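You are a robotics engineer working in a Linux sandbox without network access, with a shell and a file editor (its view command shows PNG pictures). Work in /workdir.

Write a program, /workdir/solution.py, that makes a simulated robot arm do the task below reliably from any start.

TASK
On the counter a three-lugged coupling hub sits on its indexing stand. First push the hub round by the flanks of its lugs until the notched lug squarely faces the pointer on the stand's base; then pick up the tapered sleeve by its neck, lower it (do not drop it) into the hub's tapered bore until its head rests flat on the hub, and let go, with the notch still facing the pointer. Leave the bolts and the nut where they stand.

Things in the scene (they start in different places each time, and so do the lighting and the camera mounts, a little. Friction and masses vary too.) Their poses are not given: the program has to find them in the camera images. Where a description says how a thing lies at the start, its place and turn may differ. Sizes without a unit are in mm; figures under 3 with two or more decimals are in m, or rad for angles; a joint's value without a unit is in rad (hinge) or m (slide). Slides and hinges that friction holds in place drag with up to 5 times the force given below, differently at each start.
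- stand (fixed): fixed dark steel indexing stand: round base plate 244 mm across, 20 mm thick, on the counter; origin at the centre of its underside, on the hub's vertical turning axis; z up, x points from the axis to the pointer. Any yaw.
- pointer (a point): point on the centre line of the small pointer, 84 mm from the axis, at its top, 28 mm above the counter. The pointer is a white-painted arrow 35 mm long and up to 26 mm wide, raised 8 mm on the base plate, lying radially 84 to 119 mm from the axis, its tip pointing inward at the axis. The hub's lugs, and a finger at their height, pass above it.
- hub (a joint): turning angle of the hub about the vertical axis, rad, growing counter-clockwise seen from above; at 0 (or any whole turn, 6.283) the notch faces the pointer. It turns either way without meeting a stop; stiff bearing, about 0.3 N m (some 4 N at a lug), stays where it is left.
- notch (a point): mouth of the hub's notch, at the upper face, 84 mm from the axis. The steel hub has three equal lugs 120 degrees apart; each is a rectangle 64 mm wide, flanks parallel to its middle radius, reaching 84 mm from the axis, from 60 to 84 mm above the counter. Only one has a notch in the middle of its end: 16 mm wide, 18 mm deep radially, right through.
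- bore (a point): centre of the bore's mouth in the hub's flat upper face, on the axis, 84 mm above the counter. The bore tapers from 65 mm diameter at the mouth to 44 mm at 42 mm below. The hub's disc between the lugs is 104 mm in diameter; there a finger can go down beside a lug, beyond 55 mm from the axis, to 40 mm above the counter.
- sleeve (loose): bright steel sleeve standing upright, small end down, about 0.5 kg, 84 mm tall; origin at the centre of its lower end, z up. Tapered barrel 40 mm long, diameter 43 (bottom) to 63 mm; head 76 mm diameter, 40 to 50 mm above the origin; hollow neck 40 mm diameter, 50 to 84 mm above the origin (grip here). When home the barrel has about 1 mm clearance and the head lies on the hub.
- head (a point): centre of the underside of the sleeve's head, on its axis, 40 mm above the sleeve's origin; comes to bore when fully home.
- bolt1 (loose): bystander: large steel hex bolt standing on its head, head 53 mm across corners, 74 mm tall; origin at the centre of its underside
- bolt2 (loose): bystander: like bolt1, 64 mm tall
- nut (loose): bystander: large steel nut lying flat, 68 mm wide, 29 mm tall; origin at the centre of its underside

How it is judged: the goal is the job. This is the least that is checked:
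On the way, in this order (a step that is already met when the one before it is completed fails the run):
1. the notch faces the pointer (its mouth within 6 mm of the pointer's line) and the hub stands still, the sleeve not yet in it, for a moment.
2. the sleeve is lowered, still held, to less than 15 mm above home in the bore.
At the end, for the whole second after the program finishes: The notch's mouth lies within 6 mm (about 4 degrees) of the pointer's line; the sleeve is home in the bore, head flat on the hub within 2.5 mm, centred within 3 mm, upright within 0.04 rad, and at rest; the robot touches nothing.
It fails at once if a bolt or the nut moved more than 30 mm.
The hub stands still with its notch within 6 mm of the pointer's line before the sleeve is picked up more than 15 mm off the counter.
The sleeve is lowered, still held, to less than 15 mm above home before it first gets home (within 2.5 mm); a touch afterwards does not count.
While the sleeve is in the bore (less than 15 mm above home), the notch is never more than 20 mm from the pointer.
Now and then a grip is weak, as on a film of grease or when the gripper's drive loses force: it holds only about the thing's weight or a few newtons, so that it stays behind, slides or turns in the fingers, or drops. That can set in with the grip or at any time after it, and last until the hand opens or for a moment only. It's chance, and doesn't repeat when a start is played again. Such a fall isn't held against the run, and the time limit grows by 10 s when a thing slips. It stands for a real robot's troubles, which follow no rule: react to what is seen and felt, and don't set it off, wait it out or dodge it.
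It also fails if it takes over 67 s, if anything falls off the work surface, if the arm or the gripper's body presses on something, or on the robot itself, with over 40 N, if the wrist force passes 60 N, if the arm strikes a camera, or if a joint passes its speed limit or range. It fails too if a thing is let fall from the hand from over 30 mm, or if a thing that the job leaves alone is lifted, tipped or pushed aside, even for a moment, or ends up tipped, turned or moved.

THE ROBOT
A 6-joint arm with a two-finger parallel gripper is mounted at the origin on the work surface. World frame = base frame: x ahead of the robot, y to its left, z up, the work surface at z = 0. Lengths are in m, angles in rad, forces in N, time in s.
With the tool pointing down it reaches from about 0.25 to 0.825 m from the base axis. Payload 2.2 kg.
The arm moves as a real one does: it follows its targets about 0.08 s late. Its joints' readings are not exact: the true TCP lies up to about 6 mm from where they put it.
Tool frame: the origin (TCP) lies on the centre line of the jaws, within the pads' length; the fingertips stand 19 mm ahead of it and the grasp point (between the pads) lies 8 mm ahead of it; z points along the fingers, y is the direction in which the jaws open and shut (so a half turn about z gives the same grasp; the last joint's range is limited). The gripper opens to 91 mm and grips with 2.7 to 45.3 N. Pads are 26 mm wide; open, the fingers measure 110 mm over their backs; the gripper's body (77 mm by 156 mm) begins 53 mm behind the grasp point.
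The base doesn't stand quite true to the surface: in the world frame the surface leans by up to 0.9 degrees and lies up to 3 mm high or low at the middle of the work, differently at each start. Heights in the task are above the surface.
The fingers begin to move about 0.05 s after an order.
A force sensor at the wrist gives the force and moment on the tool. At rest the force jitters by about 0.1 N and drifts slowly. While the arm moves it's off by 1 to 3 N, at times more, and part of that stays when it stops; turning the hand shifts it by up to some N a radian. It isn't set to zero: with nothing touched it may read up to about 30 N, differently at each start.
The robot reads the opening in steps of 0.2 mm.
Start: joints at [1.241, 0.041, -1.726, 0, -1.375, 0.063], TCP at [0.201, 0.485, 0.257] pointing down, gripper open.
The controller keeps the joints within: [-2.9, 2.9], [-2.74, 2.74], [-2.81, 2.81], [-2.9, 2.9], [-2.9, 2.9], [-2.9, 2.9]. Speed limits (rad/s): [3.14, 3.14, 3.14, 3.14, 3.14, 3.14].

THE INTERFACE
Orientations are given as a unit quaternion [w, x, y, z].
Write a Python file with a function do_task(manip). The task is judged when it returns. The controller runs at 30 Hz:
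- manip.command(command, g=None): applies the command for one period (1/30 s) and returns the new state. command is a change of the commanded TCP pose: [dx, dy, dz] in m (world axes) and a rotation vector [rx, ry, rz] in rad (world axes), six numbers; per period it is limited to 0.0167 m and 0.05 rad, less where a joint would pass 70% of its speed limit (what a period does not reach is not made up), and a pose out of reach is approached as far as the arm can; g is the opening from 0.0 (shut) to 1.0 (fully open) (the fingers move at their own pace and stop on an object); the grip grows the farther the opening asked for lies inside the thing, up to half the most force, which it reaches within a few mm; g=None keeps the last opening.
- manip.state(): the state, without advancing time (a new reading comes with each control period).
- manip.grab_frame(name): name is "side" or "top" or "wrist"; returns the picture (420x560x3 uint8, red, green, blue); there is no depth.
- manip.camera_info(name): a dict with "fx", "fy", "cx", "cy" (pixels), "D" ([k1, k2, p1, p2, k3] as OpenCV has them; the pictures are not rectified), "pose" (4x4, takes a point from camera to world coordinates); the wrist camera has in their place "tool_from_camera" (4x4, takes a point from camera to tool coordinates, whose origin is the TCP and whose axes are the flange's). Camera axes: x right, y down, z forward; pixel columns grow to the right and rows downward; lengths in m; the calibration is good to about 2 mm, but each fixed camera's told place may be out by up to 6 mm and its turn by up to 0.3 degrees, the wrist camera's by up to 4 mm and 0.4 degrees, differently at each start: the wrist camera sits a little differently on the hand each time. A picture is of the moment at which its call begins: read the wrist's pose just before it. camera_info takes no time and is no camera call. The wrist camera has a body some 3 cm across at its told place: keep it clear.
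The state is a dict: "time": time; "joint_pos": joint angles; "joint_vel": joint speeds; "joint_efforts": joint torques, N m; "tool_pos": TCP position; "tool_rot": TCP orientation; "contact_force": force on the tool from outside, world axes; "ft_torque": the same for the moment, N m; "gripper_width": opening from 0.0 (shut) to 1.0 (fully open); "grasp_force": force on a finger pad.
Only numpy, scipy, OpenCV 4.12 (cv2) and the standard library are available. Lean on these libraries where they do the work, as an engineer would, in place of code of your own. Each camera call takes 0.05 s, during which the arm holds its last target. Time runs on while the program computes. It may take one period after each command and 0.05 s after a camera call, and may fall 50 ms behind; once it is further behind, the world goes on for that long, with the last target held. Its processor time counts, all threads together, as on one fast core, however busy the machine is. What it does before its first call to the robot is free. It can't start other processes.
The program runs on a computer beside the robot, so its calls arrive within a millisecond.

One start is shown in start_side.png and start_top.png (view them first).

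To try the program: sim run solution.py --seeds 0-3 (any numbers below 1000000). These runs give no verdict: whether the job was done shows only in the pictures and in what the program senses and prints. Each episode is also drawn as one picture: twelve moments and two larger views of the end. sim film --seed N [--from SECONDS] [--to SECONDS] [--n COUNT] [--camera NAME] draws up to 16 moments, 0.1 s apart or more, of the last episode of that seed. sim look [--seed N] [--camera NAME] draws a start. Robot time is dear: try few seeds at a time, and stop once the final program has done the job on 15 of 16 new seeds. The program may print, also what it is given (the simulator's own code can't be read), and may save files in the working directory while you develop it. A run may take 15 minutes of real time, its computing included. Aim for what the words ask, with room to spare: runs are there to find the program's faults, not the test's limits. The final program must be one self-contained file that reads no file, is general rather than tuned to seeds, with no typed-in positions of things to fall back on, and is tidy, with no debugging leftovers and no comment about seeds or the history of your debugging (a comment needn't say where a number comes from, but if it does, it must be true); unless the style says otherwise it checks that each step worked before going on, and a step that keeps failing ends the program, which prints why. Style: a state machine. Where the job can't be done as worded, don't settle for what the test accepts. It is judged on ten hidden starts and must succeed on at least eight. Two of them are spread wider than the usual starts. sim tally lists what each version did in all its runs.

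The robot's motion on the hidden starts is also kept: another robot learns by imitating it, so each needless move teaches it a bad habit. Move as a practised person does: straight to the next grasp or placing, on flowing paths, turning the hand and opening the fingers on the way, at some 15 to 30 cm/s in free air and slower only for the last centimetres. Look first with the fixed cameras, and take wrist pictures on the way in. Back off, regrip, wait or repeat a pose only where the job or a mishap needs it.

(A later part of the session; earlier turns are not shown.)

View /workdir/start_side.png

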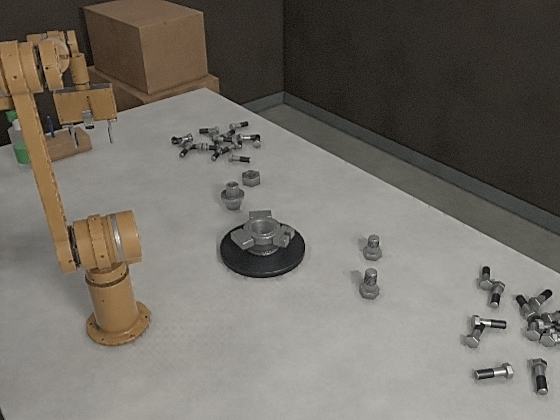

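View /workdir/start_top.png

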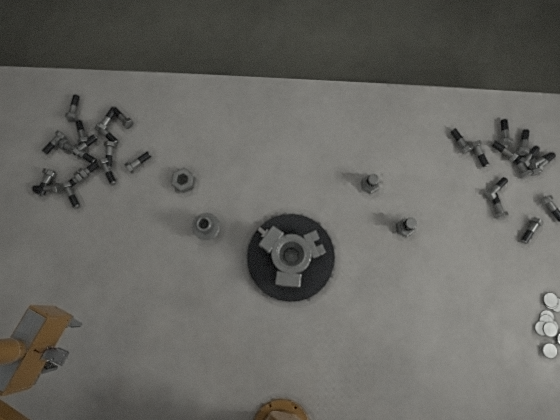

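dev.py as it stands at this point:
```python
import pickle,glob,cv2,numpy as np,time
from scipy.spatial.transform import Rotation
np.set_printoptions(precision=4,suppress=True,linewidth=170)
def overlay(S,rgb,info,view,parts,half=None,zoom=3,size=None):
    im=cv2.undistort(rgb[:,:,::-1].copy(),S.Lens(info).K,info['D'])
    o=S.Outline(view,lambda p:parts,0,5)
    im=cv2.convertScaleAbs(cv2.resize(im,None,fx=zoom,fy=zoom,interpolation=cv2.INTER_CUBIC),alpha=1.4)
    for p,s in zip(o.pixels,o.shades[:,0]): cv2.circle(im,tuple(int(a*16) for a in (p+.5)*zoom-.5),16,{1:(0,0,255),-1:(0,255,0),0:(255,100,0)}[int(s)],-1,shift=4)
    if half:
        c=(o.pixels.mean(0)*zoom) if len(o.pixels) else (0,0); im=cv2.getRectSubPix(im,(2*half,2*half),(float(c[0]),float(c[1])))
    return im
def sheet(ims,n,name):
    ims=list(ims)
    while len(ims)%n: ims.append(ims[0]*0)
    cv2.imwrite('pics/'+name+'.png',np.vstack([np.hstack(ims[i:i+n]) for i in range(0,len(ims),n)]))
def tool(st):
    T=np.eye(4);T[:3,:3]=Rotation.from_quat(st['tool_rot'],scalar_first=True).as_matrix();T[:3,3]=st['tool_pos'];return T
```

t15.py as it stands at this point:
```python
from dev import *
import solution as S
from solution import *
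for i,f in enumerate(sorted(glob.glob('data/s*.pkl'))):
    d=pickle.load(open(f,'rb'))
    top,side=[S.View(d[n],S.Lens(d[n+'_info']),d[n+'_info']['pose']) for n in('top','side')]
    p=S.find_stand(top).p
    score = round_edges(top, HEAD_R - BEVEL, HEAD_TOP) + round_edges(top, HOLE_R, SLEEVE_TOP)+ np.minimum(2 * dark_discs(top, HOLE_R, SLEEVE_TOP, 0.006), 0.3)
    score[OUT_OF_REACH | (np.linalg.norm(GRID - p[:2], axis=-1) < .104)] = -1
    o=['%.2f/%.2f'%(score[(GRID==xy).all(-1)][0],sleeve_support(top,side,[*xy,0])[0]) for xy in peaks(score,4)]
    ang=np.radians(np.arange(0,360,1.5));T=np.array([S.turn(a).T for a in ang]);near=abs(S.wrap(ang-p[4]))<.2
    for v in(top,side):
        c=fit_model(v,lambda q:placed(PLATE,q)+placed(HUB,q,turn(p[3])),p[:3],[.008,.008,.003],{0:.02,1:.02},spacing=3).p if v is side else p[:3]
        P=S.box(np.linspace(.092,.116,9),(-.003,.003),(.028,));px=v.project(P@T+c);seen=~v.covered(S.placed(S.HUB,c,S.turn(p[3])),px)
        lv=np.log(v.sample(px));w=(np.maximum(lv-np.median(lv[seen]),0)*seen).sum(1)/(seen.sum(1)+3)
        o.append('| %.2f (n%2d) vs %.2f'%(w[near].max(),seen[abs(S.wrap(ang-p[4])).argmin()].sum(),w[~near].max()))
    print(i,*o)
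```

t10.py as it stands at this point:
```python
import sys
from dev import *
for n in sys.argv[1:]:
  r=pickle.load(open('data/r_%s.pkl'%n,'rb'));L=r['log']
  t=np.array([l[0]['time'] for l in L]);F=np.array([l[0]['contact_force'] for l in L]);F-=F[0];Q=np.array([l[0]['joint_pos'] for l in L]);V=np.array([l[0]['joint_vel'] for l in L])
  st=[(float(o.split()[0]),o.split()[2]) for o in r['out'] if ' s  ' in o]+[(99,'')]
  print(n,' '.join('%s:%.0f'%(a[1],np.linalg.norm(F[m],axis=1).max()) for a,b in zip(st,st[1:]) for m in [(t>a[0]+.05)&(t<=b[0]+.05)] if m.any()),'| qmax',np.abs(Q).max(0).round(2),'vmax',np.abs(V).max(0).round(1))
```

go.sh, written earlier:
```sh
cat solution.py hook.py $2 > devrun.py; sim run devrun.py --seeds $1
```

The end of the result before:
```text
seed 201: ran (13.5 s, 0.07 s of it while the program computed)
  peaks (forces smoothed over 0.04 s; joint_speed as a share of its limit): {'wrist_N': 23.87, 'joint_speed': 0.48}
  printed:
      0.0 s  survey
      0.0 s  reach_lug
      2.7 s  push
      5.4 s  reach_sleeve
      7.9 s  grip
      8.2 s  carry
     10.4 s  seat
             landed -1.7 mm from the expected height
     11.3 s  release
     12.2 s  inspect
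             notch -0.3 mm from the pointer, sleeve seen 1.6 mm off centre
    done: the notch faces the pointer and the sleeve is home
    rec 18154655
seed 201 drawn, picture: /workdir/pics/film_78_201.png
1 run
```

```bash
cd /workdir && cat > t15.py <<'E'
import sys
from dev import *
r=pickle.load(open('data/r_%s.pkl'%sys.argv[1],'rb'));L=r['log']
st={o.split()[2]:float(o.split()[0]) for o in r['out'] if ' s  ' in o}
np.set_printoptions(precision=1,suppress=True)
F0=L[0][0]['contact_force']
for s,ref,trim,g in L:
    t=s['time']
    if st['grip']-.1<t<st['carry']+.1 or st['release']-.1<t<st['release']+.7:
        print('%.2f z %.1f ref %.1f w %.1f g %.1f'%(t,s['tool_pos'][2]*1e3,ref[2]*1e3,s['gripper_width']*91,g*91),np.array(s['contact_force'])-F0,'%.1f'%s['grasp_force'])
E
python3 t15.py 18154655; python3 t10.py 18154655
```

```text
7.82 z 77.9 ref 72.5 w 66.1 g 66.0 [-0.7  0.2  0.2] 0.0
7.85 z 74.3 ref 71.6 w 66.1 g 66.0 [-1.5 -0.5 -0.8] 0.0
7.88 z 71.6 ref 70.8 w 66.1 g 66.0 [-0.5 -0.1 -0.1] 0.0
7.92 z 69.8 ref 70.8 w 66.1 g 30.0 [-0.5  0.   0.5] 0.0
7.95 z 68.9 ref 70.8 w 65.5 g 30.0 [-0.3 -0.2 -0.4] 0.0
7.98 z 68.7 ref 70.8 w 63.6 g 30.0 [-0.6  0.2 -0.2] 0.0
8.02 z 68.8 ref 70.8 w 60.7 g 30.0 [-0.1  0.2  0.4] 0.0
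8.05 z 68.7 ref 70.8 w 57.6 g 30.0 [-0.3  0.3 -0. ] 0.0
8.08 z 68.8 ref 70.8 w 54.1 g 30.0 [-0.   0.   0.3] 0.0
8.12 z 68.7 ref 70.8 w 50.5 g 30.0 [0.1 0.3 0. ] 0.0
8.15 z 68.8 ref 70.8 w 46.8 g 30.0 [-0.   0.   0.2] 0.0
8.18 z 68.8 ref 70.8 w 43.2 g 30.0 [-0.2  0.1  0.1] 0.0
8.22 z 68.8 ref 70.8 w 39.5 g 30.0 [ 1.7 -0.8  1.1] 8.9
8.25 z 68.8 ref 70.8 w 39.2 g 30.0 [-0.3  0.4  1.7] 22.6
8.28 z 68.8 ref 71.7 w 39.2 g 30.0 [-0.6  0.4  1.4] 22.6
11.22 z 115.9 ref 114.7 w 39.2 g 30.0 [-0.3  0.3 -3.8] 22.6
11.25 z 115.3 ref 114.1 w 39.2 g 30.0 [-0.1  0.2 -4. ] 22.6
11.28 z 114.7 ref 113.5 w 39.2 g 30.0 [-1.2 -0.4 -1.6] 22.6
11.32 z 114.6 ref 112.9 w 39.2 g 30.0 [-2.5  0.8  6.5] 22.6
11.35 z 114.6 ref 112.3 w 39.2 g 30.0 [-4.2  1.6 10.4] 22.6
11.38 z 114.6 ref 115.5 w 39.2 g 66.0 [-4.4  1.8 11.8] 22.6
11.42 z 114.5 ref 115.5 w 39.7 g 66.0 [-3.   1.8  7.8] 3.7
11.45 z 114.2 ref 117.5 w 41.6 g 66.0 [-1.4 -0.1 -0.8] 0.0
11.48 z 114.4 ref 119.5 w 44.6 g 66.0 [0.5 0.4 1.2] 0.0
11.52 z 114.5 ref 121.5 w 47.7 g 66.0 [-0.   0.3 -0. ] 0.0
11.55 z 115.1 ref 123.5 w 51.2 g 66.0 [-0.5 -0.5 -0.1] 0.0
11.58 z 116.1 ref 124.4 w 54.8 g 66.0 [-0.6 -0.5  0.2] 0.0
11.62 z 117.3 ref 125.4 w 58.4 g 66.0 [-0.5  0.2 -0.2] 0.0
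11.65 z 118.7 ref 127.2 w 61.9 g 66.0 [-0.7 -0.4 -0.3] 0.0
11.68 z 120.7 ref 130.0 w 64.0 g 66.0 [-0.2  0.4 -0.4] 0.0
11.72 z 123.5 ref 133.6 w 65.0 g 66.0 [-0.   0.  -1.5] 0.0
11.75 z 127.1 ref 138.0 w 65.5 g 66.0 [ 0.3 -0.4 -0.1] 0.0
11.78 z 131.6 ref 143.2 w 65.7 g 66.0 [ 0.7 -0.2  0.3] 0.0
11.82 z 136.9 ref 149.2 w 65.9 g 66.0 [-1.   0.2  2. ] 0.0
11.85 z 142.8 ref 156.0 w 65.9 g 66.0 [-1.2  1.6  1.6] 0.0
11.88 z 149.3 ref 162.8 w 65.9 g 66.0 [0.2 1.4 0.7] 0.0
11.92 z 156.0 ref 168.8 w 66.1 g 66.0 [ 0.3 -0.6  1.1] 0.0
11.95 z 162.7 ref 174.1 w 66.1 g 66.0 [ 0.1 -0.2  0.1] 0.0
11.98 z 168.9 ref 178.5 w 66.1 g 66.0 [ 0.5 -0.7  0.8] 0.0
18154655 reach_lug:5 push:26 reach_sleeve:19 grip:2 carry:6 seat:11 release:13 | qmax [1.24 0.61 2.22 0.01 1.37 1.93] vmax [0.6 0.7 0.7 0.1 0.5 1.5]
```

```bash
cd /workdir && md5sum solution.py; sim run solution.py --seeds 300-303 | grep -vE ' s  (survey|reach_lug|push|reach_sleeve|grip|carry|seat|release|inspect)$|printed'
```

```text
dc6dc65d110defd0c71ef9e2257f613c  solution.py
seed 300: ran (13.27 s)
  peaks (forces smoothed over 0.04 s; joint_speed as a share of its limit): {'wrist_N': 22.32, 'joint_speed': 0.46}
             landed +2.4 mm from the expected height
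             notch -1.1 mm from the pointer, sleeve seen 1.9 mm off centre
    done: the notch faces the pointer and the sleeve is home
seed 301: ran (13.6 s)
  peaks (forces smoothed over 0.04 s; joint_speed as a share of its limit): {'wrist_N': 9.67, 'joint_speed': 0.47}
             landed +4.4 mm from the expected height
             notch -3.2 mm from the pointer, sleeve seen 0.7 mm off centre
    done: the notch faces the pointer and the sleeve is home
seed 302: ran (14.47 s)
  peaks (forces smoothed over 0.04 s; joint_speed as a share of its limit): {'wrist_N': 20.67, 'joint_speed': 0.47}
             landed +0.5 mm from the expected height
             notch +1.1 mm from the pointer, sleeve seen 0.3 mm off centre
    done: the notch faces the pointer and the sleeve is home
seed 303: ran (13.8 s)
  peaks (forces smoothed over 0.04 s; joint_speed as a share of its limit): {'wrist_N': 25.32, 'joint_speed': 0.49}
             landed -0.5 mm from the expected height
             notch -0.8 mm from the pointer, sleeve seen 1.2 mm off centre
    done: the notch faces the pointer and the sleeve is home
seed 300 drawn, picture: /workdir/pics/film_82_300.png
seed 301 drawn, picture: /workdir/pics/film_82_301.png
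seed 302 drawn, picture: /workdir/pics/film_82_302.png
seed 303 drawn, picture: /workdir/pics/film_82_303.png
4 run
```

View /workdir/pics/film_82_301.png

```bash
cd /workdir && sh go.sh 301 | tail -8; cat show.py
```

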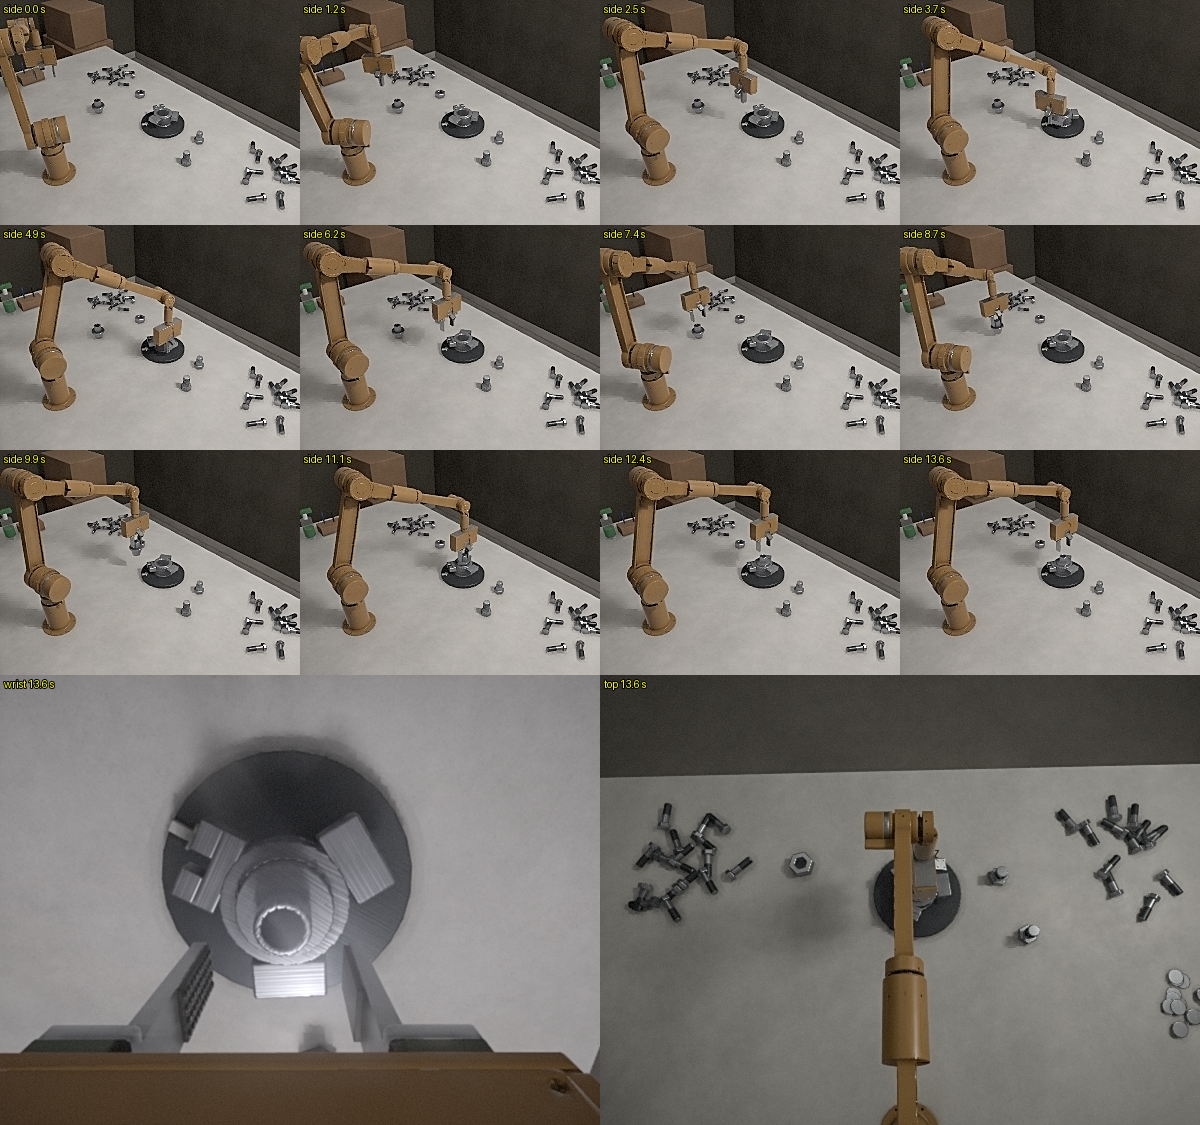

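```text
             landed +3.9 mm from the expected height
     11.6 s  release
     12.4 s  inspect
             notch -2.7 mm from the pointer, sleeve seen 0.7 mm off centre
    done: the notch faces the pointer and the sleeve is home
    rec 18290989
seed 301 drawn, picture: /workdir/pics/film_83_301.png
1 run
import sys
from dev import *
import solution as S
r=pickle.load(open('data/r_%s.pkl'%sys.argv[1],'rb'))
ims=[]
for k,P,hid,parts,guess,f,dt in r['fits']:
    n,st,rgb,info=r['frames'][k]
    if n!='wrist':continue
    print('%.2f'%st['time'],f[0],'d',(f[0]-guess)*1000,'%.2f %d %.0fms'%(f[2],f[3],dt*1000))
    v=S.View(rgb,S.Lens(info),np.eye(4),[S.Part(*p) for p in hid]);v.P=P
    im=cv2.resize(overlay(S,rgb,info,v,[S.Part(*p) for p in parts],zoom=2),(700,525),interpolation=cv2.INTER_AREA);cv2.putText(im,'%.2f'%st['time'],(5,20),0,.7,(0,255,255),2);ims.append(im)
sheet(ims[1:],3,'t')
if len(sys.argv)>2:
    a,b,n=map(float,sys.argv[2:5]);L=r['log'];f0=L[0][0]['contact_force']
    for i in range(1,len(L),int(n)):
        st,ref,trim,g=L[i];p=L[i-1][0]
        if a<=st['time']<=b: print('%.2f'%st['time'],ref,'e',np.round((st['tool_pos']-ref[:3])*1000,1),'trim',np.round(trim*1000,1),'F',np.round(st['contact_force']-f0,1),'w%.1f g%.1f v%.2f'%(st['gripper_width']*91,st['grasp_force'],np.linalg.norm(st['tool_pos']-p['tool_pos'])/(st['time']-p['time'])))
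```

```bash
cd /workdir && python3 show.py 18290989 4.4 6.2 1; python3 t10.py 18290989
```

View /workdir/pics/t.png

```text
0.16 [-0.0003 -0.0018  0.0003] d [-0.3064 -1.7562  0.3226] 0.86 132 20ms
2.27 [ 0.6159 -0.0369 -0.0023  1.1951  2.6896  0.0017  0.0045] d [ 7.2342  4.665  -0.7324  9.9953  1.6484 -0.8822  0.7282] 0.55 122 83ms
2.56 [ 0.6151 -0.0373 -0.0038  1.1898  2.6906  0.0001  0.0053] d [-0.7973 -0.4286 -1.4545 -5.3725  1.0168 -1.5579  0.778 ] 0.70 222 35ms
4.31 [ 0.6135 -0.0401 -0.0042  2.191   2.6908  0.0006  0.0011] d [-1.6785 -2.7449 -0.4631 -1.1407  0.1709  0.4616 -4.2131] 0.64 153 75ms
4.62 [ 0.6136 -0.0408 -0.0044  2.5129  2.6899  0.0033  0.0006] d [ 0.1654 -0.7599 -0.1834 -4.8078 -0.8786  2.7255 -0.4548] 0.65 150 65ms
4.88 [ 0.6134 -0.0393 -0.004   2.6469  2.6891  0.0016 -0.0019] d [-0.2098  1.5066  0.4395 15.1484 -0.8237 -1.6706 -2.5582] 0.54 128 65ms
5.12 [ 0.6134 -0.0394 -0.004   2.7058  2.6877  0.0014 -0.0024] d [-0.0105 -0.0248  0.0024 -0.1556 -1.3801 -0.202  -0.4265] 0.57 135 61ms
7.31 [0.4079 0.3065 0.0024] d [-1.3015  1.9929  4.7441] 0.77 116 37ms
7.49 [0.4078 0.3072 0.003 ] d [-0.0305  0.7695  0.6178] 0.70 108 21ms
10.14 [0.555  0.0597 0.1107] d [-0.693   0.353  10.5161] 0.46 58 28ms
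10.39 [ 0.6154 -0.0394 -0.0034  2.7365  2.6885  0.0014 -0.0016] d [ 1.9493 -0.0276  0.5548 30.6146  0.8004 -0.0558  0.7684] 0.70 139 32ms
12.38 [ 0.6154 -0.0406  0.0403] d [ 0.0507 -1.1938 -0.2964] 0.56 87 20ms
12.38 [ 0.6153 -0.0399 -0.0045  2.721   2.6891  0.0005  0.0006] d [ -0.1042  -0.4908  -1.1133 -15.405    0.6535  -0.8896   2.2338] 0.75 233 34ms
4.42 [ 0.5619 -0.0993  0.0755  1.3276  0.    ] e [-9.4  3.9 -3.3] trim [ 1.6 -0.8  1.7 -0.  -3.4 -7.1] F [-10.2  -0.6   2.5] w0.5 g3.9 v0.05
4.46 [ 0.5642 -0.1019  0.0754  1.3692  0.    ] e [-10.1   4.7  -3.2] trim [ 1.6 -0.8  1.7 -0.  -3.4 -7.1] F [-7.8 -0.9  1.7] w0.5 g3.5 v0.07
4.49 [ 0.5666 -0.1041  0.0754  1.4091  0.    ] e [-10.5   4.8  -3.2] trim [ 1.6 -0.8  1.7 -0.  -3.4 -7.1] F [-5.6  0.7  0.9] w0.5 g3.1 v0.09
4.53 [ 0.5689 -0.1059  0.0753  1.4437  0.    ] e [-10.5   4.4  -3.2] trim [ 1.6 -0.8  1.7 -0.  -3.4 -7.1] F [-4.9  0.   0.1] w0.5 g2.9 v0.10
4.56 [ 0.5709 -0.1074  0.0753  1.4737  0.    ] e [-10.    3.7  -3.2] trim [ 1.6 -0.8  1.7 -0.  -3.4 -7.1] F [-3.6 -2.2  0.4] w0.5 g2.8 v0.10
4.59 [ 0.5727 -0.1086  0.0753  1.4997  0.    ] e [-9.5  3.  -3.2] trim [ 1.6 -0.8  1.7 -0.  -3.4 -7.1] F [-4.4 -1.1  0.2] w0.5 g2.8 v0.09
4.62 [ 0.5743 -0.1097  0.0752  1.5222  0.    ] e [-8.8  2.4 -3.2] trim [ 1.6 -0.8  1.7 -0.  -3.4 -7.1] F [-5.2 -1.  -0.2] w0.5 g2.8 v0.08
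4.71 [ 0.5757 -0.1106  0.0752  1.5416  0.    ] e [-6.1  0.6 -3.3] trim [ 1.6 -0.8  1.7 -0.  -3.4 -7.1] F [-4.7 -2.  -0.9] w0.5 g2.5 v0.06
4.74 [ 0.5766 -0.1114  0.0752  1.5584  0.    ] e [-6.3  0.9 -3.2] trim [ 1.6 -0.8  1.7 -0.  -3.4 -7.1] F [-5.2 -1.2  0.2] w0.5 g2.6 v0.03
4.78 [ 0.5774 -0.1121  0.0751  1.573   0.    ] e [-6.4  1.1 -3.2] trim [ 1.6 -0.8  1.7 -0.  -3.4 -7.1] F [-4.6 -0.4  0.4] w0.5 g2.6 v0.03
4.81 [ 0.5782 -0.1126  0.0751  1.5856  0.    ] e [-6.4  1.1 -3.2] trim [ 1.6 -0.8  1.7 -0.  -3.4 -7.1] F [-4.9 -0.6  0.4] w0.5 g2.4 v0.03
4.84 [ 0.579  -0.1131  0.0751  1.5965  0.    ] e [-6.2  1.1 -3.2] trim [ 1.6 -0.8  1.7 -0.  -3.4 -7.1] F [-5.   0.9 -0.4] w0.5 g2.3 v0.03
4.88 [ 0.5797 -0.1135  0.075   1.606   0.    ] e [-6.   1.  -3.2] trim [ 1.6 -0.8  1.7 -0.  -3.4 -7.1] F [-4.3  0.7 -0.4] w0.5 g2.3 v0.03
4.96 [ 0.5801 -0.1137  0.075   1.6141  0.    ] e [-4.7  0.2 -3.1] trim [ 1.6 -0.8  1.7 -0.  -3.4 -7.1] F [-4.2 -0.2 -3.6] w0.5 g2.1 v0.02
4.99 [ 0.5803 -0.1139  0.0751  1.6212  0.    ] e [-4.5  0.2 -3. ] trim [ 1.6 -0.8  1.7 -0.  -3.4 -7.1] F [-5.   0.1 -4.3] w0.5 g2.3 v0.01
5.03 [ 0.5804 -0.1141  0.075   1.6273  0.    ] e [-4.3  0.1 -2.7] trim [ 1.6 -0.8  1.7 -0.  -3.4 -7.1] F [-5.5 -0.5 -4.9] w0.5 g2.5 v0.02
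5.06 [ 0.5806 -0.1142  0.0749  1.6325  0.    ] e [-3.8 -0.  -2.2] trim [ 1.6 -0.8  1.7 -0.  -3.4 -7.1] F [-5.4 -0.9 -4.9] w0.5 g2.5 v0.02
5.09 [ 0.5806 -0.1142  0.0749  1.6325  0.    ] e [-3.  -0.3 -1.8] trim [ 1.6 -0.8  1.7 -0.  -3.4 -7.1] F [-4.8 -0.9 -4.2] w0.5 g2.4 v0.03
5.12 [ 0.5806 -0.1142  0.0749  1.6325  0.    ] e [-2.5 -0.5 -1.5] trim [ 1.6 -0.8  1.7 -0.  -3.4 -7.1] F [-4.7 -1.2 -4.9] w0.5 g2.5 v0.02
5.21 [ 0.5797 -0.1143  0.0753  1.6325  0.    ] e [-0.7 -0.8 -1.1] trim [ 1.9 -0.7  1.9  0.  -4.  -6.3] F [-4.5 -1.8 -4.8] w0.5 g2.4 v0.02
5.24 [ 0.5789 -0.1144  0.0756  1.6325  0.    ] e [ 0.3 -0.8 -1.4] trim [ 2.1 -0.6  2.   0.1 -4.3 -5.6] F [-4.1 -1.4 -4.2] w0.5 g2.2 v0.00
5.28 [ 0.577  -0.1145  0.0765  1.6325  0.    ] e [ 2.2 -0.6 -2.2] trim [ 2.2 -0.5  2.1  0.2 -4.6 -4.9] F [-3.9 -1.7 -4.1] w0.5 g2.1 v0.00
5.31 [ 0.5745 -0.1148  0.0781  1.6325  0.    ] e [ 4.7 -0.3 -3.5] trim [ 2.3 -0.4  2.2  0.3 -4.9 -4.3] F [-3.8 -1.2 -4.7] w0.5 g2.2 v0.01
5.34 [ 0.5724 -0.115   0.0804  1.6325  0.    ] e [ 6.9 -0.2 -4.1] trim [ 2.3 -0.3  2.3  0.2 -5.1 -3.7] F [-4.4 -0.9 -4.3] w0.5 g2.1 v0.05
5.38 [ 0.571  -0.1151  0.0834  1.6325  0.    ] e [ 8.3 -0.2 -4.2] trim [ 2.1 -0.2  2.3  0.2 -5.1 -3.2] F [-1.1 -0.9 -1.5] w0.5 g0.7 v0.09
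5.41 [ 0.5702 -0.1152  0.0872  1.6325  0.    ] e [ 9.  -0.4 -4.3] trim [ 1.7 -0.1  2.1  0.1 -4.6 -2.7] F [ 0.5 -0.5  0.7] w0.5 g0.0 v0.11
5.44 [ 0.5701 -0.1152  0.0919  1.6325  0.    ] e [ 8.3 -0.5 -4.7] trim [ 1.  -0.   1.7  0.1 -3.9 -2.3] F [ 0.7 -0.7  1. ] w0.5 g0.0 v0.13
5.47 [ 0.5701 -0.1152  0.0975  1.6325  0.    ] e [ 7.  -0.4 -5.9] trim [ 0.2  0.   1.1  0.1 -3.2 -2. ] F [ 0.2 -0.7 -0.2] w0.5 g0.0 v0.14
5.51 [ 0.5701 -0.1152  0.104   1.6325  0.    ] e [ 5.5 -0.3 -7.8] trim [-0.5  0.1  0.4  0.1 -2.4 -1.7] F [ 1.1 -1.8 -0.8] w0.5 g0.0 v0.14
5.54 [ 0.5701 -0.1152  0.1113  1.6325  0.    ] e [  4.1  -0.1 -10.3] trim [-1.1  0.1 -0.3  0.1 -1.7 -1.4] F [ 0.4 -0.9 -0.1] w0.5 g0.0 v0.15
5.58 [ 0.5701 -0.1152  0.1194  1.6325  0.    ] e [  2.2   0.1 -13.5] trim [-1.6  0.1 -1.   0.1 -1.  -1.2] F [ 0.4  0.2 -1.4] w0.5 g0.0 v0.16
5.61 [ 0.5701 -0.1152  0.1272  1.6325  0.    ] e [ -0.1   0.4 -16.2] trim [-1.9  0.1 -1.6  0.  -0.3 -1.1] F [-0.2  0.7 -0.1] w0.5 g0.0 v0.17
5.64 [ 0.5699 -0.1147  0.1342  1.6325  0.    ] e [ -2.2   0.3 -17.8] trim [-1.9  0.1 -1.9 -0.1  0.1 -0.9] F [ 0.1 -0.5  0.3] w0.5 g0.0 v0.18
5.67 [ 0.5694 -0.1135  0.1405  1.6325  0.    ] e [ -3.1  -0.8 -18. ] trim [-1.6 -0.  -1.9 -0.3 -0.  -0.8] F [1.2 0.4 0.1] w0.5 g0.0 v0.19
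5.71 [ 0.5687 -0.1116  0.1463  1.6325  0.    ] e [ -3.   -2.6 -17.4] trim [-1.1 -0.1 -1.7 -0.6 -0.5 -0.7] F [ 0.6 -0.7 -0.2] w0.9 g0.0 v0.19
5.74 [ 0.5677 -0.1089  0.1517  1.6325  0.    ] e [ -2.2  -5.1 -16.3] trim [-0.6 -0.2 -1.4 -0.8 -1.  -0.5] F [ 0.6 -2.1 -0.9] w2.8 g0.0 v0.19
5.78 [ 0.5663 -0.1055  0.1568  1.6325  0.    ] e [ -1.1  -7.6 -15.1] trim [-0.1 -0.2 -1.1 -1.1 -1.4 -0.4] F [ 0.9 -1.8 -1. ] w5.7 g0.0 v0.19
5.81 [ 0.5647 -0.1012  0.1615  1.6325  0.    ] e [  0.2 -10.  -13.9] trim [ 0.3 -0.1 -0.8 -1.3 -1.7 -0.1] F [ 1.  -2.2 -0. ] w9.0 g0.0 v0.19
5.84 [ 0.5628 -0.0961  0.166   1.6325  0.    ] e [  1.5 -12.2 -12.7] trim [ 0.7  0.  -0.6 -1.5 -1.9  0.3] F [ 0.7 -1.4  0.5] w12.5 g0.0 v0.19
5.88 [ 0.5604 -0.09    0.1701  1.6325  0.    ] e [  3.  -14.2 -11.5] trim [ 1.   0.2 -0.4 -1.7 -2.   0.9] F [-0.1 -0.7 -0.1] w16.0 g0.0 v0.20
5.91 [ 0.5577 -0.083   0.1737  1.6325  0.    ] e [  5.2 -16.1  -9.3] trim [ 1.3  0.3 -0.3 -1.9 -2.1  1.5] F [ 1.  -0.5 -0.4] w19.6 g0.0 v0.23
5.94 [ 0.5548 -0.0753  0.1769  1.6325  0.    ] e [  8.  -17.8  -6.3] trim [ 1.3  0.4 -0.3 -2.  -1.9  2.1] F [ 0.3 -1.4 -1.6] w23.4 g0.0 v0.26
5.97 [ 0.5516 -0.0671  0.1795  1.6325  0.    ] e [ 10.6 -19.1  -3.4] trim [ 1.2  0.5 -0.6 -2.2 -1.2  2.7] F [-0.2 -0.7  0.6] w27.0 g0.0 v0.27
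6.01 [ 0.5484 -0.0587  0.1816  1.6325  0.    ] e [ 12.1 -19.8  -1.1] trim [ 0.8  0.6 -1.  -2.2 -0.5  3.1] F [ 1.1 -0.9  1.9] w30.7 g0.0 v0.27
6.04 [ 0.5452 -0.0502  0.1832  1.6325  0.    ] e [ 12.7 -20.    0.5] trim [ 0.2  0.6 -1.6 -2.3  0.2  3.5] F [ 1.6 -1.5  1.1] w34.3 g0.0 v0.28
6.08 [ 0.5419 -0.0416  0.1845  1.6325  0.    ] e [ 12.6 -20.    1.3] trim [-0.4  0.6 -2.3 -2.4  0.9  3.8] F [ 1.8 -0.7  1.9] w38.0 g0.0 v0.28
6.11 [ 0.5386 -0.033   0.1854  1.6325  0.    ] e [ 12.1 -19.8   1.7] trim [-1.   0.5 -2.9 -2.5  1.6  4. ] F [-0.3 -1.   0.3] w41.8 g0.0 v0.29
6.14 [ 0.5353 -0.0244  0.186   1.6325  0.    ] e [ 11.5 -19.6   1.7] trim [-1.5  0.4 -3.4 -2.6  2.4  4.1] F [ 0.7  0.6 -0.1] w45.4 g0.0 v0.29
6.17 [ 0.532  -0.0158  0.1864  1.6325  0.    ] e [ 10.8 -19.5   1.7] trim [-1.9  0.3 -3.9 -2.8  3.1  4.1] F [0.5 1.7 1.2] w49.1 g0.0 v0.29
18290989 reach_lug:4 push:14 reach_sleeve:7 grip:3 carry:8 seat:13 release:2 | qmax [1.24 0.37 1.97 0.   1.37 1.78] vmax [0.6 0.5 0.4 0.1 0.5 1.5]
```

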